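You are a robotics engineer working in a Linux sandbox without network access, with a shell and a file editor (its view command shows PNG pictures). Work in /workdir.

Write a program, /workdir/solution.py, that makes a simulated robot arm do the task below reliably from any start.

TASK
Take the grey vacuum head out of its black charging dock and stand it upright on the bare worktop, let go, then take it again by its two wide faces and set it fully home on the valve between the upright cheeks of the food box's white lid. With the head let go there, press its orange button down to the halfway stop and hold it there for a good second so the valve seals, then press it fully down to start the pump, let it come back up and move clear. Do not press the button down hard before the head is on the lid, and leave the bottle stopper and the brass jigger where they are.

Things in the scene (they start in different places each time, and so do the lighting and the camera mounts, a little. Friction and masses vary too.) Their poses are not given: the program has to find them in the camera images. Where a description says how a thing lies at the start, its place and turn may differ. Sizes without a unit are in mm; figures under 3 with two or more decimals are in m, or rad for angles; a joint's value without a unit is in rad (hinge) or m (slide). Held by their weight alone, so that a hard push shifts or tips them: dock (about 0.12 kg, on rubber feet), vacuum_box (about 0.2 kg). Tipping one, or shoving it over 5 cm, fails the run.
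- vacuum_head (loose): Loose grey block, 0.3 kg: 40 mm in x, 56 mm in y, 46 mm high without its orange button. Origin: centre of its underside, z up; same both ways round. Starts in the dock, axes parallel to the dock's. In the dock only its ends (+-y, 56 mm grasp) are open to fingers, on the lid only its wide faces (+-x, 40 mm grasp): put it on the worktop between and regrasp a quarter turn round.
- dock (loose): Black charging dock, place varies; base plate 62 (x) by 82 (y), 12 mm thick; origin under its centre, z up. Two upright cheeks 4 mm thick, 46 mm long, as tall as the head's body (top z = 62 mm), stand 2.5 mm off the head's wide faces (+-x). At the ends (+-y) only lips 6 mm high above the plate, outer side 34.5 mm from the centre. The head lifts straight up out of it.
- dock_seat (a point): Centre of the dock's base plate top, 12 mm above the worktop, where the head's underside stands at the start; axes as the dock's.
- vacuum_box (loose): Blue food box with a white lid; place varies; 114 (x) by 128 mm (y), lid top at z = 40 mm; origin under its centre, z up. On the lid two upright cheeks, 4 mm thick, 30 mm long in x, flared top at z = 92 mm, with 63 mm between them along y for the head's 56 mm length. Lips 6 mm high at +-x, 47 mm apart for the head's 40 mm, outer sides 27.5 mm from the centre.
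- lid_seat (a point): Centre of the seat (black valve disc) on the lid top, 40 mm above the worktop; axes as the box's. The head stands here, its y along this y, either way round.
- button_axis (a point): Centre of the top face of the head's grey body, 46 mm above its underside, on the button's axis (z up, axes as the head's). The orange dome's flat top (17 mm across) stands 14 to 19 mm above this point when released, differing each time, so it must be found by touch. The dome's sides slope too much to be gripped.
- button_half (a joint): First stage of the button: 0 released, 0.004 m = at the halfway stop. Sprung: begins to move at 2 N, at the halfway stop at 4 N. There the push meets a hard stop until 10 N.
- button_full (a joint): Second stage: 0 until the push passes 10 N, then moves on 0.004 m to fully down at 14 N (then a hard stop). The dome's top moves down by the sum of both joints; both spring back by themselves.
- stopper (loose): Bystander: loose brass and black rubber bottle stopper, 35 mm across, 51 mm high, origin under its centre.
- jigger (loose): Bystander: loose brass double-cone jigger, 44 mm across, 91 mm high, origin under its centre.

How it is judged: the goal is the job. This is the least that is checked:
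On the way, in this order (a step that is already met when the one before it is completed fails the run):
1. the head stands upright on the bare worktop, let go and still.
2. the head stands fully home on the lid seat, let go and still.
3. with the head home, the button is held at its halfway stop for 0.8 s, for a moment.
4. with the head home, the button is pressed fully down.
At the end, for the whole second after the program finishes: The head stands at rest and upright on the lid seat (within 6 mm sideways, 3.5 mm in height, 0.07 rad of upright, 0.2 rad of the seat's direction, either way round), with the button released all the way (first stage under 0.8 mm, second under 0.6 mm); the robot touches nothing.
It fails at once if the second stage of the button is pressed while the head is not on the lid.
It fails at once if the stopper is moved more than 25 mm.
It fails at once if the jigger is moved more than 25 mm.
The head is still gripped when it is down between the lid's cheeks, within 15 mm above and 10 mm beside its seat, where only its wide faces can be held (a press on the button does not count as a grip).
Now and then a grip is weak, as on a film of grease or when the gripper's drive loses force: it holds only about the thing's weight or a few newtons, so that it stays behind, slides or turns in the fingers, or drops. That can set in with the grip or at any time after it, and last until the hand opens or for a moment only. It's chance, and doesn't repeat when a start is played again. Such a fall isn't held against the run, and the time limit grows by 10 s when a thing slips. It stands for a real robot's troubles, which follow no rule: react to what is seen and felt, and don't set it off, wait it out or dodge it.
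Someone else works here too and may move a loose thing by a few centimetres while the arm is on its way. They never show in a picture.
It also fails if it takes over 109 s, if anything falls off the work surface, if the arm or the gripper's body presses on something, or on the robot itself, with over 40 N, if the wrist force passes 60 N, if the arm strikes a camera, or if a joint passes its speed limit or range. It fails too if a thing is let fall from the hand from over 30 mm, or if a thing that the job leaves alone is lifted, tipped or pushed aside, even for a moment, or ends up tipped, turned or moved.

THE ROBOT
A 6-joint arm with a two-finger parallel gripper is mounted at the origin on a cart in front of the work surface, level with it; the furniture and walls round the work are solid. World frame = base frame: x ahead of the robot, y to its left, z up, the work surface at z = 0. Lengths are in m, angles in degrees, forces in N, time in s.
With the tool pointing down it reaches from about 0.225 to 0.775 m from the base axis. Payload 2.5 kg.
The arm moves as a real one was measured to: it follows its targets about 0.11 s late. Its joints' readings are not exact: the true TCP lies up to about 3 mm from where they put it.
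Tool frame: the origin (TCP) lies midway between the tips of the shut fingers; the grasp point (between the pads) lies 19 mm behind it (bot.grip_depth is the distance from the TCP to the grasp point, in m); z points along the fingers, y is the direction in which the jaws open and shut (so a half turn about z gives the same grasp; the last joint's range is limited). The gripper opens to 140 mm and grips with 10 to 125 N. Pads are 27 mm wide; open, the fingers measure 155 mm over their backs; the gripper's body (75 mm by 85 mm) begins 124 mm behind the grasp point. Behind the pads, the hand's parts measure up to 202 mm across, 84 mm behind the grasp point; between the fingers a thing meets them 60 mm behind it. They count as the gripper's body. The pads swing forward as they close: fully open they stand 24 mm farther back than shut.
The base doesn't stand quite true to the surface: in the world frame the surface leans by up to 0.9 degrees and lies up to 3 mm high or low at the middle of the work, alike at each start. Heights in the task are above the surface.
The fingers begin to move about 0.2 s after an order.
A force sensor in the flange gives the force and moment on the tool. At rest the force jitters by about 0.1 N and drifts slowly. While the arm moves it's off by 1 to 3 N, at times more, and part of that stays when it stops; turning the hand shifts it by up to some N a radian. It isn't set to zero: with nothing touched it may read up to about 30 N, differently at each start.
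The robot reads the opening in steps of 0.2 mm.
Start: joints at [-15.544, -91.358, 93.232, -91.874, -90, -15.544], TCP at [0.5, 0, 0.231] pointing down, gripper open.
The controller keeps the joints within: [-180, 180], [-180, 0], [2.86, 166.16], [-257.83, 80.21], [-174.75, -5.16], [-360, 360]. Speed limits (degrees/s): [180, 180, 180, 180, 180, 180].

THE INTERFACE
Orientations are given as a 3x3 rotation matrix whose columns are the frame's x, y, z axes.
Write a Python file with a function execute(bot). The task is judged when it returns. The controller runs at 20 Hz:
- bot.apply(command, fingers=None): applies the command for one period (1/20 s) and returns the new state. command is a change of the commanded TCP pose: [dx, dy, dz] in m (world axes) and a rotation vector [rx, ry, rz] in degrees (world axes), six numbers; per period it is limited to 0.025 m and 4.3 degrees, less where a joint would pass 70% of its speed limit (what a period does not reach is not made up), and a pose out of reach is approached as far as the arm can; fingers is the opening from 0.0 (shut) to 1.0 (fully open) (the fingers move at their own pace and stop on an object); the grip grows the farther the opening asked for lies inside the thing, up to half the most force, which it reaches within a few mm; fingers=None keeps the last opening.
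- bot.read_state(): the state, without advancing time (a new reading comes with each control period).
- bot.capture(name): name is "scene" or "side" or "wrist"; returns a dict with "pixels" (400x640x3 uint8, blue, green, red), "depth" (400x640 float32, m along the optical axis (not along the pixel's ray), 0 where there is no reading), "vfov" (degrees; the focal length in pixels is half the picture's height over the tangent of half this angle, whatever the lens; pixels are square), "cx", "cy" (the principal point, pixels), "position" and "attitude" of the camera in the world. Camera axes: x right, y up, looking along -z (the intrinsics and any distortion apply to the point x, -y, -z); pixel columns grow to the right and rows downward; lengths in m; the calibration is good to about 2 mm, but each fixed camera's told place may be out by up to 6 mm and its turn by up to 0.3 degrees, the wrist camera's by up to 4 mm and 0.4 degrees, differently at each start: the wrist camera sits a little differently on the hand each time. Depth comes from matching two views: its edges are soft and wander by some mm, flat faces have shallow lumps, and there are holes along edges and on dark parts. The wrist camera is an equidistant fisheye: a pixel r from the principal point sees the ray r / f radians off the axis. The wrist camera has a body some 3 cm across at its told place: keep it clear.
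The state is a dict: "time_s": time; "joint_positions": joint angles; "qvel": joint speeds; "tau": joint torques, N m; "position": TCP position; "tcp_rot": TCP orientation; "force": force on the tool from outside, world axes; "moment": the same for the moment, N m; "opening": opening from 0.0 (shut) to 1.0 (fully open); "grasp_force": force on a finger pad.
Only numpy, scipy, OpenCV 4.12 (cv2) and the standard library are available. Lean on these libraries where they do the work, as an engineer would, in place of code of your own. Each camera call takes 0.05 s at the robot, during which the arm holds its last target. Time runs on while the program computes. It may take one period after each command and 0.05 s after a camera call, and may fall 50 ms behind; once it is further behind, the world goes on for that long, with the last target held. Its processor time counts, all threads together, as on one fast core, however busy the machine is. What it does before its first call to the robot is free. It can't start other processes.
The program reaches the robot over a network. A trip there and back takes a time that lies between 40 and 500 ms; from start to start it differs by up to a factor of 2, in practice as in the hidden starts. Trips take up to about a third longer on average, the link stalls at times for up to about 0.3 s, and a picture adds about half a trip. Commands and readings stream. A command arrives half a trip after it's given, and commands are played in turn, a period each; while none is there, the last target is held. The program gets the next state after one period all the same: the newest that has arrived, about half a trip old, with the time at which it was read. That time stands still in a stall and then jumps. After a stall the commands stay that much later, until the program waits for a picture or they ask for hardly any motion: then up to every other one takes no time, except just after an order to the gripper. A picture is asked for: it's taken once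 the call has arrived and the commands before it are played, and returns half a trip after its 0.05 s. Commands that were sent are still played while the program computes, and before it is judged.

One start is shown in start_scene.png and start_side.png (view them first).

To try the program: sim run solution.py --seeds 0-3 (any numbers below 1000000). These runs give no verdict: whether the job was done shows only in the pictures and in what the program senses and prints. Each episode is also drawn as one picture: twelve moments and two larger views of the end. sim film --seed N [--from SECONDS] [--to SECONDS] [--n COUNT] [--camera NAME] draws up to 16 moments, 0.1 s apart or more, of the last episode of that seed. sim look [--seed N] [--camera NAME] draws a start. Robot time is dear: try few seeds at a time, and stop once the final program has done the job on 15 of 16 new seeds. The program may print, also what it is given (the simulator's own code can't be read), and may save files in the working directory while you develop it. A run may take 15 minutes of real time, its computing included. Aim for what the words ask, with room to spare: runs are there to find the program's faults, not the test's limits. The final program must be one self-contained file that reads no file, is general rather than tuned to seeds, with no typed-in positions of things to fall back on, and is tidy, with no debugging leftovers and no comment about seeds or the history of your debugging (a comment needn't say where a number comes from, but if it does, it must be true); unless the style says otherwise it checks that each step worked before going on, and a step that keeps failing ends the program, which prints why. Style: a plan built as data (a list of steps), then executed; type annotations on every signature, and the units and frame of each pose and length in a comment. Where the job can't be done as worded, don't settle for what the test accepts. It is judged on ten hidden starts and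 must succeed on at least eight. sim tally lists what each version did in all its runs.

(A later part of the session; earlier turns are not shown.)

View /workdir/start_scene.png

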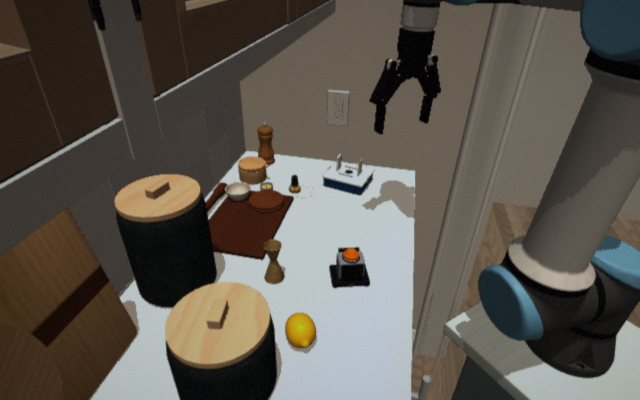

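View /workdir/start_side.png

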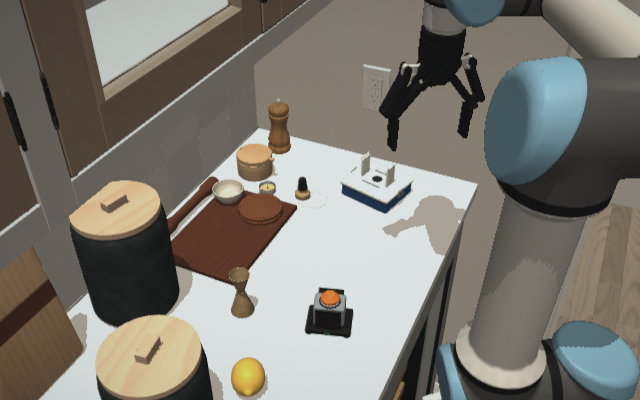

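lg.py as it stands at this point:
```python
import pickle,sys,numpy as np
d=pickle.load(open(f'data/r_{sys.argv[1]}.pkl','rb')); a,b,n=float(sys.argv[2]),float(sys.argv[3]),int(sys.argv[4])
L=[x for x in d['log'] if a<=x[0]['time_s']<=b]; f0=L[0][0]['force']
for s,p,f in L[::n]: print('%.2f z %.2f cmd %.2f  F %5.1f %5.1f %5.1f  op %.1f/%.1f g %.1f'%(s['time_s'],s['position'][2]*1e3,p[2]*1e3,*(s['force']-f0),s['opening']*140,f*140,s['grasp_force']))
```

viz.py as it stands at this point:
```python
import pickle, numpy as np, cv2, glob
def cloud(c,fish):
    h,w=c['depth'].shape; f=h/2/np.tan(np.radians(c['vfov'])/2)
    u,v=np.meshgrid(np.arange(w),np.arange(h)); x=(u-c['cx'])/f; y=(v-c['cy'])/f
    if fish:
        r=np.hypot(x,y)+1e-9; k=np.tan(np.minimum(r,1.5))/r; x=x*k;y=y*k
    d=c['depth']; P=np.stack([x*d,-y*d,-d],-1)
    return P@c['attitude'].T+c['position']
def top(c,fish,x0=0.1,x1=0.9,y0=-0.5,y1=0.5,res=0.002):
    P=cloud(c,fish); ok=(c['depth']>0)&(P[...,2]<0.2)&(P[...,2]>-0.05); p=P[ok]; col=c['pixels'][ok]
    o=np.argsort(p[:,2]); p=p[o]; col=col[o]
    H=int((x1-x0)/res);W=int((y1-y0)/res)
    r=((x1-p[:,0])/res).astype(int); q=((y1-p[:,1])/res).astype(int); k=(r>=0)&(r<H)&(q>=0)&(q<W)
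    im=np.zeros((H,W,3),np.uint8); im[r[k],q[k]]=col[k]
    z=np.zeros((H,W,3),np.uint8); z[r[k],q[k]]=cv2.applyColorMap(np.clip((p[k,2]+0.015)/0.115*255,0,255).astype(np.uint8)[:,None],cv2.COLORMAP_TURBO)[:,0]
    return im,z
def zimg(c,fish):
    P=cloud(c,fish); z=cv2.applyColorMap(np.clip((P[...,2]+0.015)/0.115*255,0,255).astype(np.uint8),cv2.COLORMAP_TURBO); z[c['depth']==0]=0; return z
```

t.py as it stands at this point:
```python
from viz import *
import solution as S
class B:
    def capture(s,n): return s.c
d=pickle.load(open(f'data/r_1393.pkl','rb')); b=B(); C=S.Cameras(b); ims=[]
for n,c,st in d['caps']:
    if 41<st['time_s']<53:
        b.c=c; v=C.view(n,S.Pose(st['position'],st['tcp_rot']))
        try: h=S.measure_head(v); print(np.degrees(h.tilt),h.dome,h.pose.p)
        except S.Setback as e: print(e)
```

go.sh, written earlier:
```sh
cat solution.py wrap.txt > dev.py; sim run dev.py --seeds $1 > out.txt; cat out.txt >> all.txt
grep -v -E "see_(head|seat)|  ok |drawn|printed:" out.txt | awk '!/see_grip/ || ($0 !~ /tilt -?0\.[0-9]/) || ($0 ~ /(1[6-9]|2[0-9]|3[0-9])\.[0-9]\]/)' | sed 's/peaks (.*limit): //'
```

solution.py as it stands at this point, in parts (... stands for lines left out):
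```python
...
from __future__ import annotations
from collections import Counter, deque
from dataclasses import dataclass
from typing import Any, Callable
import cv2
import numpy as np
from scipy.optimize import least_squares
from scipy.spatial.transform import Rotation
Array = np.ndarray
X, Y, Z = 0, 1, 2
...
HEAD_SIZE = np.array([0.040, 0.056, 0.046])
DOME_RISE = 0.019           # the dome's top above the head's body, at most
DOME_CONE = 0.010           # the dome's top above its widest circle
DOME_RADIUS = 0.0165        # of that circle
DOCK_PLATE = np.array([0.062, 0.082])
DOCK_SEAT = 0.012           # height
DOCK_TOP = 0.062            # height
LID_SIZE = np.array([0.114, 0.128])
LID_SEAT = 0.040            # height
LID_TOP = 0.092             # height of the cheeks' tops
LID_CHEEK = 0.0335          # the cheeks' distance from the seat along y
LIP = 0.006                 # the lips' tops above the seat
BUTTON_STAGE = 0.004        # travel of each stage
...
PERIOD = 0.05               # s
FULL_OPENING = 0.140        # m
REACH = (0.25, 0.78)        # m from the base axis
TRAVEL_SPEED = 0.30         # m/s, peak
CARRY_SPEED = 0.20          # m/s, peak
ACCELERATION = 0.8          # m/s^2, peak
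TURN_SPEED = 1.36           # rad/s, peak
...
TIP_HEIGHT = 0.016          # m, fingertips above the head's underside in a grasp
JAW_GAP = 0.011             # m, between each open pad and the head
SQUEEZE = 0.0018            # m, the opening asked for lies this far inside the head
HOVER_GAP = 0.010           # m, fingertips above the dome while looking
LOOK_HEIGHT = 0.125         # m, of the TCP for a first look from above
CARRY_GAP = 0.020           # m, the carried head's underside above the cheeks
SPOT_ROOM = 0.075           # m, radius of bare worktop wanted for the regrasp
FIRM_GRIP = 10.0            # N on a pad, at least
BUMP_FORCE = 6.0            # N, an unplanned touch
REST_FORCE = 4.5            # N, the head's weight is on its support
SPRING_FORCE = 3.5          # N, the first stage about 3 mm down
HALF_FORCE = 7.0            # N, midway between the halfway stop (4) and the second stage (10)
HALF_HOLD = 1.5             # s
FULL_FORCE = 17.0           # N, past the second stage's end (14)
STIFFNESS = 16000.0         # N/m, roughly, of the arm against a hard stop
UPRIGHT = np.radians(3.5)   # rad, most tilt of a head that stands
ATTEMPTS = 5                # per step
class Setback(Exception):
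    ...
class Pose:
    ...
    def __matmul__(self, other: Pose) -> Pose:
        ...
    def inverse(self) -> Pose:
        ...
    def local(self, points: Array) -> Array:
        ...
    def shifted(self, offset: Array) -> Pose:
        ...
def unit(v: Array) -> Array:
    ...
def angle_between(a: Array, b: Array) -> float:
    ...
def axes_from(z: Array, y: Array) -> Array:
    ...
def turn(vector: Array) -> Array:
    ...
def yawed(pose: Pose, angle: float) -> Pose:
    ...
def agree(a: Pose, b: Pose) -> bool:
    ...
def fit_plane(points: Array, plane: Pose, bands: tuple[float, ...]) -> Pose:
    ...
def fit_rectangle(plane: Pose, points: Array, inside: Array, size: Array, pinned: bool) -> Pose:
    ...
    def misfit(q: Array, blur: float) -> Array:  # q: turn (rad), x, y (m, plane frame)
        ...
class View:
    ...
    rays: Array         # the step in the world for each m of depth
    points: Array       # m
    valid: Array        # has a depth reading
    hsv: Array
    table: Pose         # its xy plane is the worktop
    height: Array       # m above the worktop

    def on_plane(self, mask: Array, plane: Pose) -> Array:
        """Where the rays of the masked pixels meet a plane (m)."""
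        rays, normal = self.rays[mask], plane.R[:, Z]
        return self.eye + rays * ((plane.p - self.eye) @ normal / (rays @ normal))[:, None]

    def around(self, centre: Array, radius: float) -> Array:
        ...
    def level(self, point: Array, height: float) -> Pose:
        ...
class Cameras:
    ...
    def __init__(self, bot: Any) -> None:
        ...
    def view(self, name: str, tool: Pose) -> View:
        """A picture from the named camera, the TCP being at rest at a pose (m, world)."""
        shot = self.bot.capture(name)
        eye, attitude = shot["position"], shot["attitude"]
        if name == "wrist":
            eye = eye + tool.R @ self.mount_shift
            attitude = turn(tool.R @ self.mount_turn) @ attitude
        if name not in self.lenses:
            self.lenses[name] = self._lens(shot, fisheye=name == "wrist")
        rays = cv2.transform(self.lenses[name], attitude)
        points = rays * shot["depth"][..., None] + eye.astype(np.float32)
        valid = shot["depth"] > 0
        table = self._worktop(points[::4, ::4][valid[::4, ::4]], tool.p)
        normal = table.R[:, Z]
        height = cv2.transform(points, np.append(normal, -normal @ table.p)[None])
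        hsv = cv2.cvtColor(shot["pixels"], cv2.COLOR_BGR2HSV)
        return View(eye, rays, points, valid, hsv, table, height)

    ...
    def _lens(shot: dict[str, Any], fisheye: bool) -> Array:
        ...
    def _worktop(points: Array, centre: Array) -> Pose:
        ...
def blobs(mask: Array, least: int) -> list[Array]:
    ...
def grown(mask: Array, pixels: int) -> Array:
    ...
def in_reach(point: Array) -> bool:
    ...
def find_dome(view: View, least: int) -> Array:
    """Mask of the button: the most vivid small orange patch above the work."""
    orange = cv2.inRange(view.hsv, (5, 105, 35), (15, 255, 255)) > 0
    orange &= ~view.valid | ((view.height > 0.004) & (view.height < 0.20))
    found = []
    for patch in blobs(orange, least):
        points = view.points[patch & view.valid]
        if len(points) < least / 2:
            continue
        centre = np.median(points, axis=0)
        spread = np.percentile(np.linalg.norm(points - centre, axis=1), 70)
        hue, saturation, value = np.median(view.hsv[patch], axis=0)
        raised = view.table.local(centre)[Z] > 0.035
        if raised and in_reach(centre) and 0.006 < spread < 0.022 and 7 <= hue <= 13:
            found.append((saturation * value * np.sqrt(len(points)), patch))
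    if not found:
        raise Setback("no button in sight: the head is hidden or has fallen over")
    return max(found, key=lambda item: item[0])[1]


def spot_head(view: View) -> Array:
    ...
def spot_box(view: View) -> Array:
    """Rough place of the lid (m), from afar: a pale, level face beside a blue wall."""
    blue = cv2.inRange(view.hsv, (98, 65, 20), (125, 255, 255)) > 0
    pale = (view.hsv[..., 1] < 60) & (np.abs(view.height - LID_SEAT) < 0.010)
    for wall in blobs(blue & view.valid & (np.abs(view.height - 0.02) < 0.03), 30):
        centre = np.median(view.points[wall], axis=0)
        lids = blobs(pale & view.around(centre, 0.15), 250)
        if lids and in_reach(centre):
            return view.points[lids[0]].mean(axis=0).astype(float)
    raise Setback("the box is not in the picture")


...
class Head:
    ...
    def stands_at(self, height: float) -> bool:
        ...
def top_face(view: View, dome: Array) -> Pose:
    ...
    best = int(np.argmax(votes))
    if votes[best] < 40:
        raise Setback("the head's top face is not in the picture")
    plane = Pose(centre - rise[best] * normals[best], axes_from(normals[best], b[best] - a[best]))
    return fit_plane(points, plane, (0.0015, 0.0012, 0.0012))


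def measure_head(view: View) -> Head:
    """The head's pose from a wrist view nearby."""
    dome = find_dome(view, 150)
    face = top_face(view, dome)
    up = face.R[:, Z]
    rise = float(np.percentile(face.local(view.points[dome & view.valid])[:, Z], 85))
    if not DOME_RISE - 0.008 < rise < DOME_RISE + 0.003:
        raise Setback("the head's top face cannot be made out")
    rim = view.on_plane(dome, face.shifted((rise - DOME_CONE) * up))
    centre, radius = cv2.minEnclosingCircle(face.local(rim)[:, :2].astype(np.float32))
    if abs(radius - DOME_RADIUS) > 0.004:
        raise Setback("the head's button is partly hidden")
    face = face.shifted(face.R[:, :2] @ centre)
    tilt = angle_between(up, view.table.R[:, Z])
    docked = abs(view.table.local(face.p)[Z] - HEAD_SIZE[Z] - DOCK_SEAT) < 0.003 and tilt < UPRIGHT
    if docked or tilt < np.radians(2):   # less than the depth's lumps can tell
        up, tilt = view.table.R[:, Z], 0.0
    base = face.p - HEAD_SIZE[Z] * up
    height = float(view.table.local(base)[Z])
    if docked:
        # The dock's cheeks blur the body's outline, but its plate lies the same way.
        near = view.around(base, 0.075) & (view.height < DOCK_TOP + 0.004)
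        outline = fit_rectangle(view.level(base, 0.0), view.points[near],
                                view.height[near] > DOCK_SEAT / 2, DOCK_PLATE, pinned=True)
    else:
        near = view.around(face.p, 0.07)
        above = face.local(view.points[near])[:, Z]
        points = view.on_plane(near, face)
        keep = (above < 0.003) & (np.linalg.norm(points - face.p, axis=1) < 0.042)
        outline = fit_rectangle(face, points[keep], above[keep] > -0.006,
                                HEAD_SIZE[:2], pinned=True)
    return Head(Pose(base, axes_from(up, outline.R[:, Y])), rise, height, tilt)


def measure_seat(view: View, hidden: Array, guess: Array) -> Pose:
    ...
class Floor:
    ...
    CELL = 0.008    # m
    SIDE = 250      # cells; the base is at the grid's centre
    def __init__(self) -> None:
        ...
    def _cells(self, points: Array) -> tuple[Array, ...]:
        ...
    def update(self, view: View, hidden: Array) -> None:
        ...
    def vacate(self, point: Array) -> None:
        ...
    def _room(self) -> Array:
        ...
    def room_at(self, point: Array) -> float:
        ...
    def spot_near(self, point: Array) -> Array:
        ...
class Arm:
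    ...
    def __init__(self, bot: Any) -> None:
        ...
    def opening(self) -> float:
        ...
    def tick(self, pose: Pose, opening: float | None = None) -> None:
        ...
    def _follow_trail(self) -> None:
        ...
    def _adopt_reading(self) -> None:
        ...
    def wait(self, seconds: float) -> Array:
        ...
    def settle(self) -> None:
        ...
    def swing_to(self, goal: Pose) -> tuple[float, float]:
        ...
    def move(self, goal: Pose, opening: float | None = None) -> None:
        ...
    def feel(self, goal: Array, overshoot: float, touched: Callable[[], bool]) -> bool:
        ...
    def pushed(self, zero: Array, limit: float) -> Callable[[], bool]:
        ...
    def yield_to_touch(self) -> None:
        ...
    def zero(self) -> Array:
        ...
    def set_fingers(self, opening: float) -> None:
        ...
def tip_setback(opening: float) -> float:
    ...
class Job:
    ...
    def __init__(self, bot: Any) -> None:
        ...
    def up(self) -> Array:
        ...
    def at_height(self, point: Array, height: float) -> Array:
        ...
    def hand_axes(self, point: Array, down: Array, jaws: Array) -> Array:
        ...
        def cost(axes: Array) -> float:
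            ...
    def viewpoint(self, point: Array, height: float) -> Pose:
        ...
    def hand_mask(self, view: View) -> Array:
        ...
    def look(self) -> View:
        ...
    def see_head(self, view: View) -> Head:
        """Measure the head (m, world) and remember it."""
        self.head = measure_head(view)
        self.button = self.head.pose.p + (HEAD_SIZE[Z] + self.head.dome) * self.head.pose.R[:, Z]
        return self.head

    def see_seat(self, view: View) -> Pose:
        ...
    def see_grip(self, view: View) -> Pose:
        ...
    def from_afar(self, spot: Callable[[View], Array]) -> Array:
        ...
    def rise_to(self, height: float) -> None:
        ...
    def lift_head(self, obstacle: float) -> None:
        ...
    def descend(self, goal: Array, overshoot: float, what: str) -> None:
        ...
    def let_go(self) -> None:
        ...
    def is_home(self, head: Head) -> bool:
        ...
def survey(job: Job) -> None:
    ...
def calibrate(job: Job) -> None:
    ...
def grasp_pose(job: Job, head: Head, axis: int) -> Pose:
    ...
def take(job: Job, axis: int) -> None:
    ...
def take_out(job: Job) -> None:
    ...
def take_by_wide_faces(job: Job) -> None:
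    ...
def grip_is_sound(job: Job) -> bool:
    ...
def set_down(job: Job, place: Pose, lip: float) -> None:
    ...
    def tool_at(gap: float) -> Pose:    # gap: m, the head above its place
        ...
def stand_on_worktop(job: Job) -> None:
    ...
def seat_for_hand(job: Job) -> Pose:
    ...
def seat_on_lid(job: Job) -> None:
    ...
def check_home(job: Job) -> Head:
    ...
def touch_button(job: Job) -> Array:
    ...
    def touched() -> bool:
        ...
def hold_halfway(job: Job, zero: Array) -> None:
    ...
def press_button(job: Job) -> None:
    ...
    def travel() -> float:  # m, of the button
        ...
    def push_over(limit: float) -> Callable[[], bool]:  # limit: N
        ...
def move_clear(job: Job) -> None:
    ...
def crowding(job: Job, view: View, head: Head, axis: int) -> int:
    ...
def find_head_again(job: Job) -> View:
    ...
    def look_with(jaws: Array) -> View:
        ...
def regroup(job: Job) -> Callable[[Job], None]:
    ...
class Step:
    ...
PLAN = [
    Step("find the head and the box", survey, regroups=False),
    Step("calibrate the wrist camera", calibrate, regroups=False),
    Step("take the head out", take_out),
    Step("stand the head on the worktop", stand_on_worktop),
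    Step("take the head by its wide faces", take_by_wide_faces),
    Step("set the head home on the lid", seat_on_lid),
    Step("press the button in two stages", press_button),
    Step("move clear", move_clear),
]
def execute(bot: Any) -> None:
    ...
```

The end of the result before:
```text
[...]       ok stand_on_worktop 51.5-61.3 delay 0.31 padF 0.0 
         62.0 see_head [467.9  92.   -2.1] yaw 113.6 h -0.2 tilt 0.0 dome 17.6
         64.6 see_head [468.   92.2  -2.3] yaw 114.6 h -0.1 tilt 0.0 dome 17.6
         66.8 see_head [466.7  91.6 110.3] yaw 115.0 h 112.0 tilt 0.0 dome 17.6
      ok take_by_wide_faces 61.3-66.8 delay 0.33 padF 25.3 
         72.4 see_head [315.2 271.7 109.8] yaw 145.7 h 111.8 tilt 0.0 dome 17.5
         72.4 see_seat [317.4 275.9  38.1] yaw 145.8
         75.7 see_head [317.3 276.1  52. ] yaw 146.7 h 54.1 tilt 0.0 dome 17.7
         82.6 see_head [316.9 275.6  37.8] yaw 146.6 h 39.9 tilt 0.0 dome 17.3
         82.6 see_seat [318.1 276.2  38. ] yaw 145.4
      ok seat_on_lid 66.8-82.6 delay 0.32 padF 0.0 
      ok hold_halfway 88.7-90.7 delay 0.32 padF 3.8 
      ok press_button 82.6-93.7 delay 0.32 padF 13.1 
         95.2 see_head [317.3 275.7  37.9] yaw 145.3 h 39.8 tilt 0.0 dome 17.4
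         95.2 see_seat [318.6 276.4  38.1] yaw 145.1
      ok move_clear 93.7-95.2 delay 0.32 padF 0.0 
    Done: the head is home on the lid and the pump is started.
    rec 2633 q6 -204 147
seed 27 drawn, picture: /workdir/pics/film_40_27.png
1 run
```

```bash
cd /workdir; python3 lg.py 2633 14.9 15.9 2; echo; python3 lg.py 2633 22.3 23.3 2; echo; python3 lg.py 2633 29.6 30.6 2; md5sum solution.py; sim run solution.py --seeds 100-115 | grep -v -E "printed:|drawn" | sed 's/peaks (.*limit): //'
```

```text
14.92 z 25.67 cmd 25.34  F   0.0   0.0   0.0  op 55.1/54.2 g 27.2
15.01 z 25.67 cmd 25.34  F   0.2   0.1  -0.1  op 55.1/54.2 g 27.2
15.11 z 25.64 cmd 25.34  F  -0.2  -0.3   0.0  op 55.1/54.2 g 26.2
15.21 z 25.64 cmd 26.24  F  -0.0   0.0  -0.2  op 55.1/54.2 g 26.2
15.31 z 25.64 cmd 33.19  F  -0.2   0.0  -0.2  op 55.1/54.2 g 26.2
15.42 z 25.90 cmd 45.72  F  -0.5  -0.2  -5.0  op 55.1/54.2 g 26.2
15.51 z 29.30 cmd 61.33  F  -0.5  -1.1  -5.0  op 55.1/54.2 g 24.8
15.61 z 38.76 cmd 76.95  F  -1.0  -0.6  -5.3  op 54.9/54.2 g 21.6
15.72 z 53.89 cmd 89.47  F  -0.5  -1.5  -3.5  op 54.8/54.2 g 15.2
15.78 z 63.11 cmd 94.68  F  -1.0  -1.0  -2.4  op 54.3/54.2 g 0.0
15.90 z 81.51 cmd 101.40  F  -1.1  -0.9  -1.6  op 54.3/54.2 g 0.0

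22.31 z 25.58 cmd 25.29  F   0.0   0.0   0.0  op 55.3/54.2 g 27.9
22.41 z 25.59 cmd 25.29  F   0.7  -0.2  -0.3  op 55.3/54.2 g 28.4
22.51 z 25.57 cmd 25.29  F   0.5  -0.4  -0.3  op 55.3/54.2 g 28.4
22.62 z 25.57 cmd 26.20  F   0.5   0.1  -0.2  op 55.3/54.2 g 28.4
22.71 z 25.58 cmd 33.15  F   0.6  -0.1  -0.4  op 55.3/54.2 g 28.4
22.81 z 25.67 cmd 45.69  F   0.8  -0.7  -4.2  op 55.3/54.2 g 28.3
22.85 z 26.02 cmd 61.32  F   0.3  -0.5  -6.6  op 55.3/54.2 g 28.4
23.02 z 37.52 cmd 76.95  F   0.6   0.1  -6.0  op 55.1/54.2 g 25.6
23.12 z 46.95 cmd 89.48  F   0.7  -0.8  -5.2  op 54.9/54.2 g 19.1
23.21 z 59.33 cmd 96.44  F   0.4  -0.3  -2.2  op 54.3/54.2 g 0.0

29.61 z 25.25 cmd 25.26  F   0.0   0.0   0.0  op 78.0/54.2 g 0.0
29.70 z 25.27 cmd 25.26  F  -0.2   0.0   0.2  op 78.0/54.2 g 0.0
29.82 z 25.48 cmd 25.26  F   0.1   0.1   0.4  op 55.3/54.2 g 24.4
29.93 z 25.51 cmd 25.26  F   0.7   0.3   1.7  op 55.1/54.2 g 26.4
30.02 z 25.51 cmd 25.26  F   0.5   0.5   2.2  op 55.1/54.2 g 26.4
30.12 z 25.51 cmd 26.16  F   0.5   0.3   1.8  op 55.1/54.2 g 26.4
30.22 z 25.51 cmd 33.12  F   0.6   0.4   2.0  op 55.1/54.2 g 26.4
30.32 z 25.67 cmd 45.65  F  -0.1   0.2  -2.8  op 55.1/54.2 g 26.4
30.43 z 29.08 cmd 61.28  F   0.7  -0.6  -3.3  op 55.1/54.2 g 26.4
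30.50 z 35.67 cmd 76.91  F  -0.0  -0.4  -3.8  op 55.1/54.2 g 26.4
2821adca53b5e60299106ffa997bef29  solution.py
seed 100: ran (68.91 s, 0.68 s of it while the program computed)
  {'wrist_N': 21.93, 'joint_speed': 0.5}
    22.9 s, stand the head on the worktop: something was in the way of the head
    Done: the head is home on the lid and the pump is started.
seed 101: ran (67.39 s, 0.51 s of it while the program computed)
  {'wrist_N': 22.54, 'joint_speed': 0.47}
    Done: the head is home on the lid and the pump is started.
seed 102: ran (61.5 s, 0.53 s of it while the program computed)
  {'wrist_N': 25.78, 'joint_speed': 0.48}; upsets: ['vacuum_box was moved 26 mm at 2.3 s']
    Done: the head is home on the lid and the pump is started.
seed 103: ran (60.12 s, 0.62 s of it while the program computed)
  {'wrist_N': 23.83, 'joint_speed': 0.51}; upsets: ['vacuum_box was moved 18 mm at 2.3 s']
    Done: the head is home on the lid and the pump is started.
seed 104: ran (60.96 s, 0.49 s of it while the program computed)
  {'wrist_N': 21.64, 'joint_speed': 0.55}
    Done: the head is home on the lid and the pump is started.
seed 105: ran (64.68 s, 0.6 s of it while the program computed)
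  {'wrist_N': 24.26, 'joint_speed': 0.48}; upsets: ['vacuum_box was moved 29 mm at 2.4 s']
    Done: the head is home on the lid and the pump is started.
seed 106: ran (47.53 s, 0.06 s of it while the program computed)
  {'wrist_N': 8.28, 'joint_speed': 0.5}
    26.7 s, stand the head on the worktop: no button in sight: the head is hidden or has fallen over
    31.1 s, take the head by its wide faces: no button in sight: the head is hidden or has fallen over
    34.7 s, take the head by its wide faces: no button in sight: the head is hidden or has fallen over
    38.4 s, take the head by its wide faces: no button in sight: the head is hidden or has fallen over
    42.1 s, take the head by its wide faces: no button in sight: the head is hidden or has fallen over
    45.9 s, take the head by its wide faces: no button in sight: the head is hidden or has fallen over
    Giving up: cannot take the head by its wide faces.
seed 107: ran (59.58 s, 0.33 s of it while the program computed)
  {'wrist_N': 21.85, 'joint_speed': 0.48}
    Done: the head is home on the lid and the pump is started.
seed 108: ran (60.46 s, 0.36 s of it while the program computed)
  {'wrist_N': 21.55, 'joint_speed': 0.53}; upsets: ['vacuum_box was moved 27 mm at 2.0 s']
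    Done: the head is home on the lid and the pump is started.
seed 109: ran (58.13 s, 0.4 s of it while the program computed)
  {'wrist_N': 23.48, 'joint_speed': 0.46}
    Done: the head is home on the lid and the pump is started.
seed 110: ran (63.13 s, 0.62 s of it while the program computed)
  {'wrist_N': 23.46, 'joint_speed': 0.53}
    Done: the head is home on the lid and the pump is started.
seed 111: ran (70.9 s, 0.4 s of it while the program computed)
  {'wrist_N': 25.11, 'joint_speed': 0.51}
    33.8 s, take the head by its wide faces: the head slipped out of the fingers
    Done: the head is home on the lid and the pump is started.
seed 112: ran (72.26 s, 0.2 s of it while the program computed)
  {'wrist_N': 22.14, 'joint_speed': 0.53}
    Done: the head is home on the lid and the pump is started.
seed 113: ran (65.09 s, 0.3 s of it while the program computed)
  {'wrist_N': 21.08, 'joint_speed': 0.47}
    Done: the head is home on the lid and the pump is started.
seed 114: ran (62.13 s, 0.2 s of it while the program computed)
  {'wrist_N': 22.02, 'joint_speed': 0.54}
    Done: the head is home on the lid and the pump is started.
seed 115: ran (69.6 s, 0.18 s of it while the program computed)
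  {'wrist_N': 24.8, 'joint_speed': 0.54}
    Done: the head is home on the lid and the pump is started.
16 run
```

```bash
cd /workdir; sim film --seed 100 --from 19 --to 25 --n 8 --camera wrist; sh go.sh 106; sh go.sh 100; grep -B3 -A6 "in the way" out.txt; cat > t.py <<'E'
from viz import *
import solution as S, os
class B:
    def capture(s,n): return s.c
fn=sorted(glob.glob('data/r_*'),key=os.path.getmtime)[-2]; print(fn)
d=pickle.load(open(fn,'rb')); b=B(); C=S.Cameras(b); ims=[]
for n,c,st in d['caps'][4:16]:
    if n!='wrist': continue
    b.c=c; v=C.view(n,S.Pose(st['position'],st['tcp_rot']))
    near=v.around(st['position'],.03)&(v.height>.045)&(v.hsv[...,1]>60)&(v.hsv[...,2]>35)&(v.hsv[...,0]<30)
    print(st['time_s'],near.sum(),np.percentile(v.hsv[near],[5,50,95],axis=0).tolist())
    m=cv2.inRange(v.hsv,(5,105,35),(15,255,255))
    ims.append(np.vstack([cv2.resize(i[140:320,200:350],None,fx=1.5,fy=1.5) for i in (c['pixels'],cv2.cvtColor(m,8))]))
cv2.imwrite('m.png',np.hstack(ims[-8:]))
E
python3 t.py
```

View /workdir/m.png

```text
picture: /workdir/pics/part_2_100.png
seed 106: ran (27.0 s, 0.76 s of it while the program computed)
  {'wrist_N': 1.12, 'joint_speed': 0.5}
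    11.4 s, take the head out: the head's button is partly hidden
        crowding 1 0
        crowding 0 203
    14.3 s, take the head out: the head's button is partly hidden
        crowding 1 0
        crowding 0 206
    17.3 s, take the head out: the head's button is partly hidden
        crowding 1 0
        crowding 0 250
    20.4 s, take the head out: the head's button is partly hidden
        crowding 1 0
        crowding 0 186
    25.3 s, take the head out: the head's button is partly hidden
    Giving up: cannot take the head out.
    rec 961 q6 -198 52
1 run
seed 100: ran (63.11 s, 1.2 s of it while the program computed)
  {'wrist_N': 23.79, 'joint_speed': 0.5}
    Done: the head is home on the lid and the pump is started.
    rec 11390 q6 -141 113
1 run
data/r_961.pkl
6.15 922 [[7.0, 73.0, 82.0], [8.0, 112.0, 93.0], [10.0, 132.0, 105.0]]
8.8167 878 [[7.0, 74.0, 84.0], [8.0, 100.0, 96.0], [10.0, 119.0, 109.0]]
9.9333 1162 [[6.0, 76.0, 75.0], [8.0, 99.0, 84.0], [10.0, 126.0, 92.0]]
10.8417 1216 [[7.0, 77.0, 75.0], [8.0, 105.0, 85.0], [10.0, 133.0, 93.0]]
11.6917 1184 [[6.0, 76.0, 74.0], [8.0, 101.0, 83.0], [10.0, 116.0, 92.0]]
12.7583 904 [[7.0, 77.15, 82.0], [8.0, 109.0, 91.0], [10.0, 130.0, 100.0]]
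13.5083 893 [[6.0, 77.0, 81.6], [8.0, 101.0, 91.0], [10.0, 123.0, 98.0]]
14.6167 1174 [[6.0, 76.65, 75.0], [8.0, 101.0, 84.0], [10.0, 116.0, 92.0]]
15.7417 903 [[7.0, 76.1, 81.0], [8.0, 107.0, 91.0], [10.0, 129.0, 98.0]]
16.525 892 [[6.0, 74.0, 81.0], [8.0, 100.0, 91.0], [10.0, 121.44999999999993, 98.0]]
17.6667 1170 [[6.0, 76.0, 75.0], [8.0, 99.0, 84.0], [10.0, 116.0, 92.0]]
18.7417 899 [[7.0, 78.0, 81.0], [8.0, 105.0, 91.0], [10.0, 128.0, 99.0]]
```

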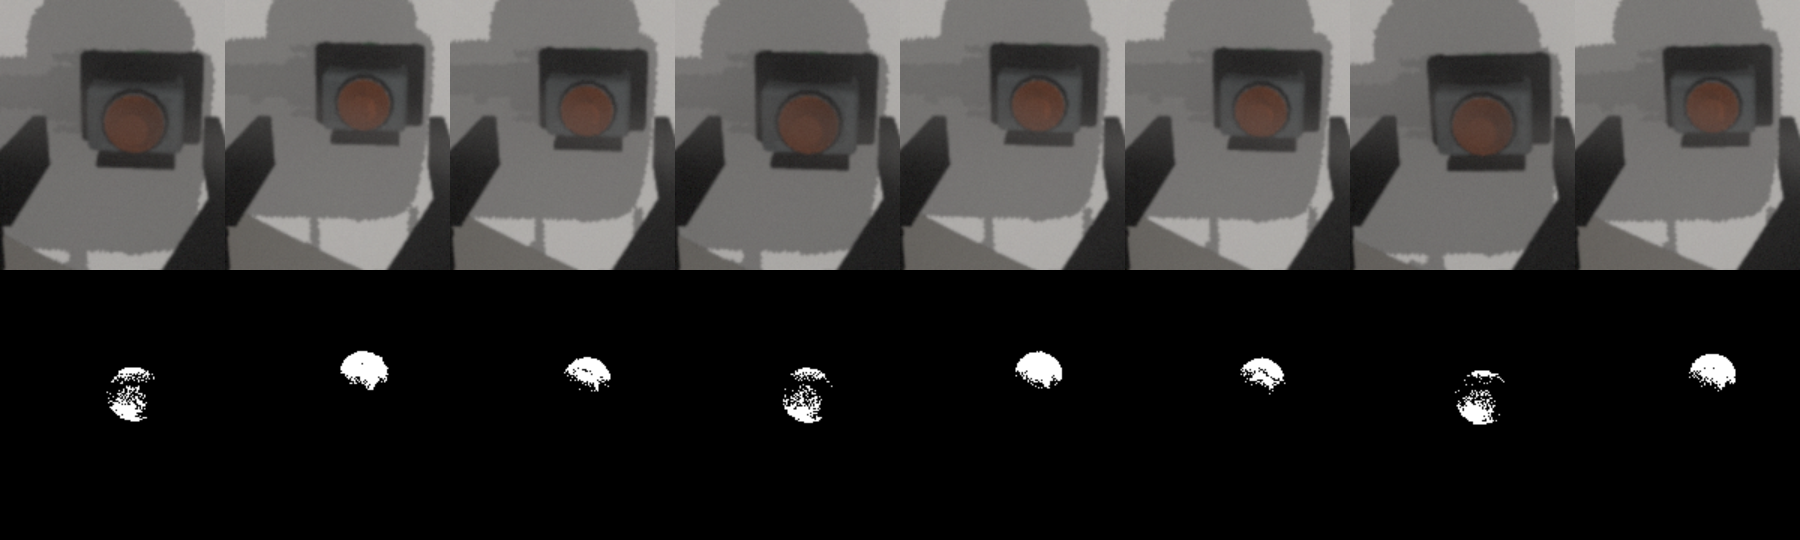

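```bash
cd /workdir; cp solution.py sol_old.py; python3 - <<'E'
s=open('solution.py').read()
def rep(a,b):
    global s
    assert s.count(a)==1,(a,s.count(a)); s=s.replace(a,b)
rep('''    orange = cv2.inRange(view.hsv, (5, 105, 35), (15, 255, 255)) > 0
''','''    orange = view.coloured(2, 16)
''')
rep("7 <= hue <= 13","5 <= hue <= 13")
rep('''    blue = cv2.inRange(view.hsv, (98, 65, 20), (125, 255, 255)) > 0
''','''    blue = view.coloured(98, 125)
''')
rep('''    def on_plane(self''','''    def coloured(self, low: int, high: int) -> Array:
        """Mask of a range of hues (0 to 179), however pale from haze or dim from shade."""
        hue, saturation, value = cv2.split(self.hsv)
        chroma = cv2.multiply(saturation, value, scale=1 / 255)
        return (hue >= low) & (hue <= high) & (saturation > 52) & (chroma > 16)

    def on_plane(self''')
rep('cv2.cvtColor(shot["pixels"], cv2','cv2.cvtColor(cv2.medianBlur(shot["pixels"], 3), cv2')
open('solution.py','w').write(s)
E
cat > t.py <<'E'
from viz import *
import solution as S, sol_old as O, os, sys
from multiprocessing import Pool
np.set_printoptions(suppress=True,precision=1,linewidth=160)
class B:
    def capture(s,n): return s.c
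def tr(f,M,v):
    try:
        r=getattr(M,f)(v); return r.pose.p if f=='measure_head' else r
    except M.Setback as e: return None
def one(fn):
    d=pickle.load(open(fn,'rb')); b=B(); C=S.Cameras(b); C0=O.Cameras(b); out=[]; E=[]
    caps=d['caps'] if 'r_' in fn else [(n,d[n],{'position':np.array([.5,0,.23]),'tcp_rot':np.eye(3),'time_s':0}) for n in('side','scene')]
    for i,(n,c,st) in enumerate(caps):
        if n=='wrist' and i<4 or n!='wrist' and st['time_s']>3: continue
        T=S.Pose(st['position'],st['tcp_rot']); b.c=c; v0=C0.view(n,T); vs=[C.view(n,T)]
        for a,g in ((40,.8),(0,.6)):
            b.c=dict(c,pixels=np.clip(c['pixels']*g+a,0,255).astype(np.uint8)); vs.append(C.view(n,T))
        for f in (['measure_head'] if n=='wrist' else ['spot_head','spot_box']):
            r0=tr(f,O,v0); r=[tr(f,S,v) for v in vs]
            e=[np.nan if x is None or r[0] is None else np.linalg.norm(x-r[0])*1e3 for x in [r0]+r[1:]]
            if n=='wrist': E.append(e)
            if not np.all(np.array(e)<(1.5 if n=='wrist' else 12)): out.append(f"{n[:2]}{st['time_s']:.0f}{f[-4:]}{'' if r[0] is not None else '!NEW'}{np.array(e)}")
    return fn,np.nanmedian(E,0) if E else '',out
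for fn,m,o in Pool(4).map(one,sorted(glob.glob('data/r_*')+glob.glob('data/p*'))): print(fn,m,len(o),*o[:5])
E
OMP_NUM_THREADS=1 OPENBLAS_NUM_THREADS=1 python3 t.py 2>&1 | cut -c1-230
```

View /workdir/pics/part_2_100.png

```text
data/p0_1799217427474506992.pkl  0
data/p0_1799217427611260727.pkl  0
data/p0_1799217427627457626.pkl  0
data/p0_1799217428306139715.pkl  1 si0_box[0.1 nan nan]
data/p1_384.pkl  0
data/p1_389.pkl  1 si0_box[ 0. nan nan]
data/p1_636.pkl  0
data/r_10468.pkl [0.4 0.2 0.3] 0
data/r_11390.pkl [0.4 0.3 0.4] 0
data/r_11473.pkl [0.3 0.1 0.2] 2 si1_box[ 0. nan nan] si1_box[0.1 nan nan]
data/r_1204.pkl [0.4 0.3 0.2] 2 si1_box[0.1 nan nan] si1_box[ 0. nan nan]
data/r_12095.pkl [0.4 0.3 0.4] 0
data/r_12592.pkl [0.4 0.3 0.3] 4 wr41head!NEW[nan nan nan] wr42head!NEW[nan nan nan] wr43head!NEW[nan nan nan] wr44head!NEW[nan nan nan]
data/r_1393.pkl [0.5 0.3 0.3] 0
data/r_1857.pkl [0.3 0.2 0.2] 0
data/r_1904.pkl [0.4 0.2 0.3] 0
data/r_2633.pkl [0.4 0.3 0.3] 0
data/r_2662.pkl [0.2 0.1 0.2] 1 si1head!NEW[nan nan nan]
data/r_2788.pkl [0.4 0.3 0.3] 0
data/r_316.pkl [0.4 0.2 0.2] 4 si1_box!NEW[nan nan nan] si1_box!NEW[nan nan nan] sc1_box[ 0.  0. nan] wr4head!NEW[nan nan nan]
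data/r_3373.pkl [0.4 0.3 0.3] 3 si1_box[nan nan nan] si1_box[nan nan nan] wr5head!NEW[nan nan nan]
data/r_386.pkl [0.2 0.4 0.3] 0
data/r_3894.pkl [0.3 0.2 0.3] 4 si1_box!NEW[nan nan nan] si1_box!NEW[nan nan nan] sc2_box[ 0. nan nan] wr4head!NEW[nan nan nan]
data/r_4193.pkl [0.4 0.3 0.4] 0
data/r_4374.pkl [0.4 0.3 0.4] 1 si1head[1.6 0.9 nan]
data/r_4492.pkl [0.3 0.2 0.2] 0
data/r_4625.pkl [0.4 0.3 0.2] 0
data/r_4792.pkl [0.3 0.3 0.3] 4 si1_box[nan nan nan] si1head[1.4 1.  nan] si1_box[nan nan nan] wr3head!NEW[nan nan nan]
data/r_5231.pkl [0.2 0.2 0.2] 0
data/r_5244.pkl [0.3 0.2 0.2] 0
data/r_5578.pkl [0.3 0.3 0.3] 0
data/r_6115.pkl [0.3 0.2 0.2] 0
data/r_6429.pkl [0.3 0.2 0.3] 0
data/r_7363.pkl [0.5 0.3 0.3] 2 si1_box[0.1 nan 0. ] si1_box[0.2 nan 0. ]
data/r_961.pkl [3.4 0.3 0.3] 17 wr9head[4.9 0.3 0.5] wr10head[5.  0.2 0.3] wr11head[3.2 0.1 0.1] wr12head[nan 0.3 0.2] wr13head[2.5 0.2 0.2]
```

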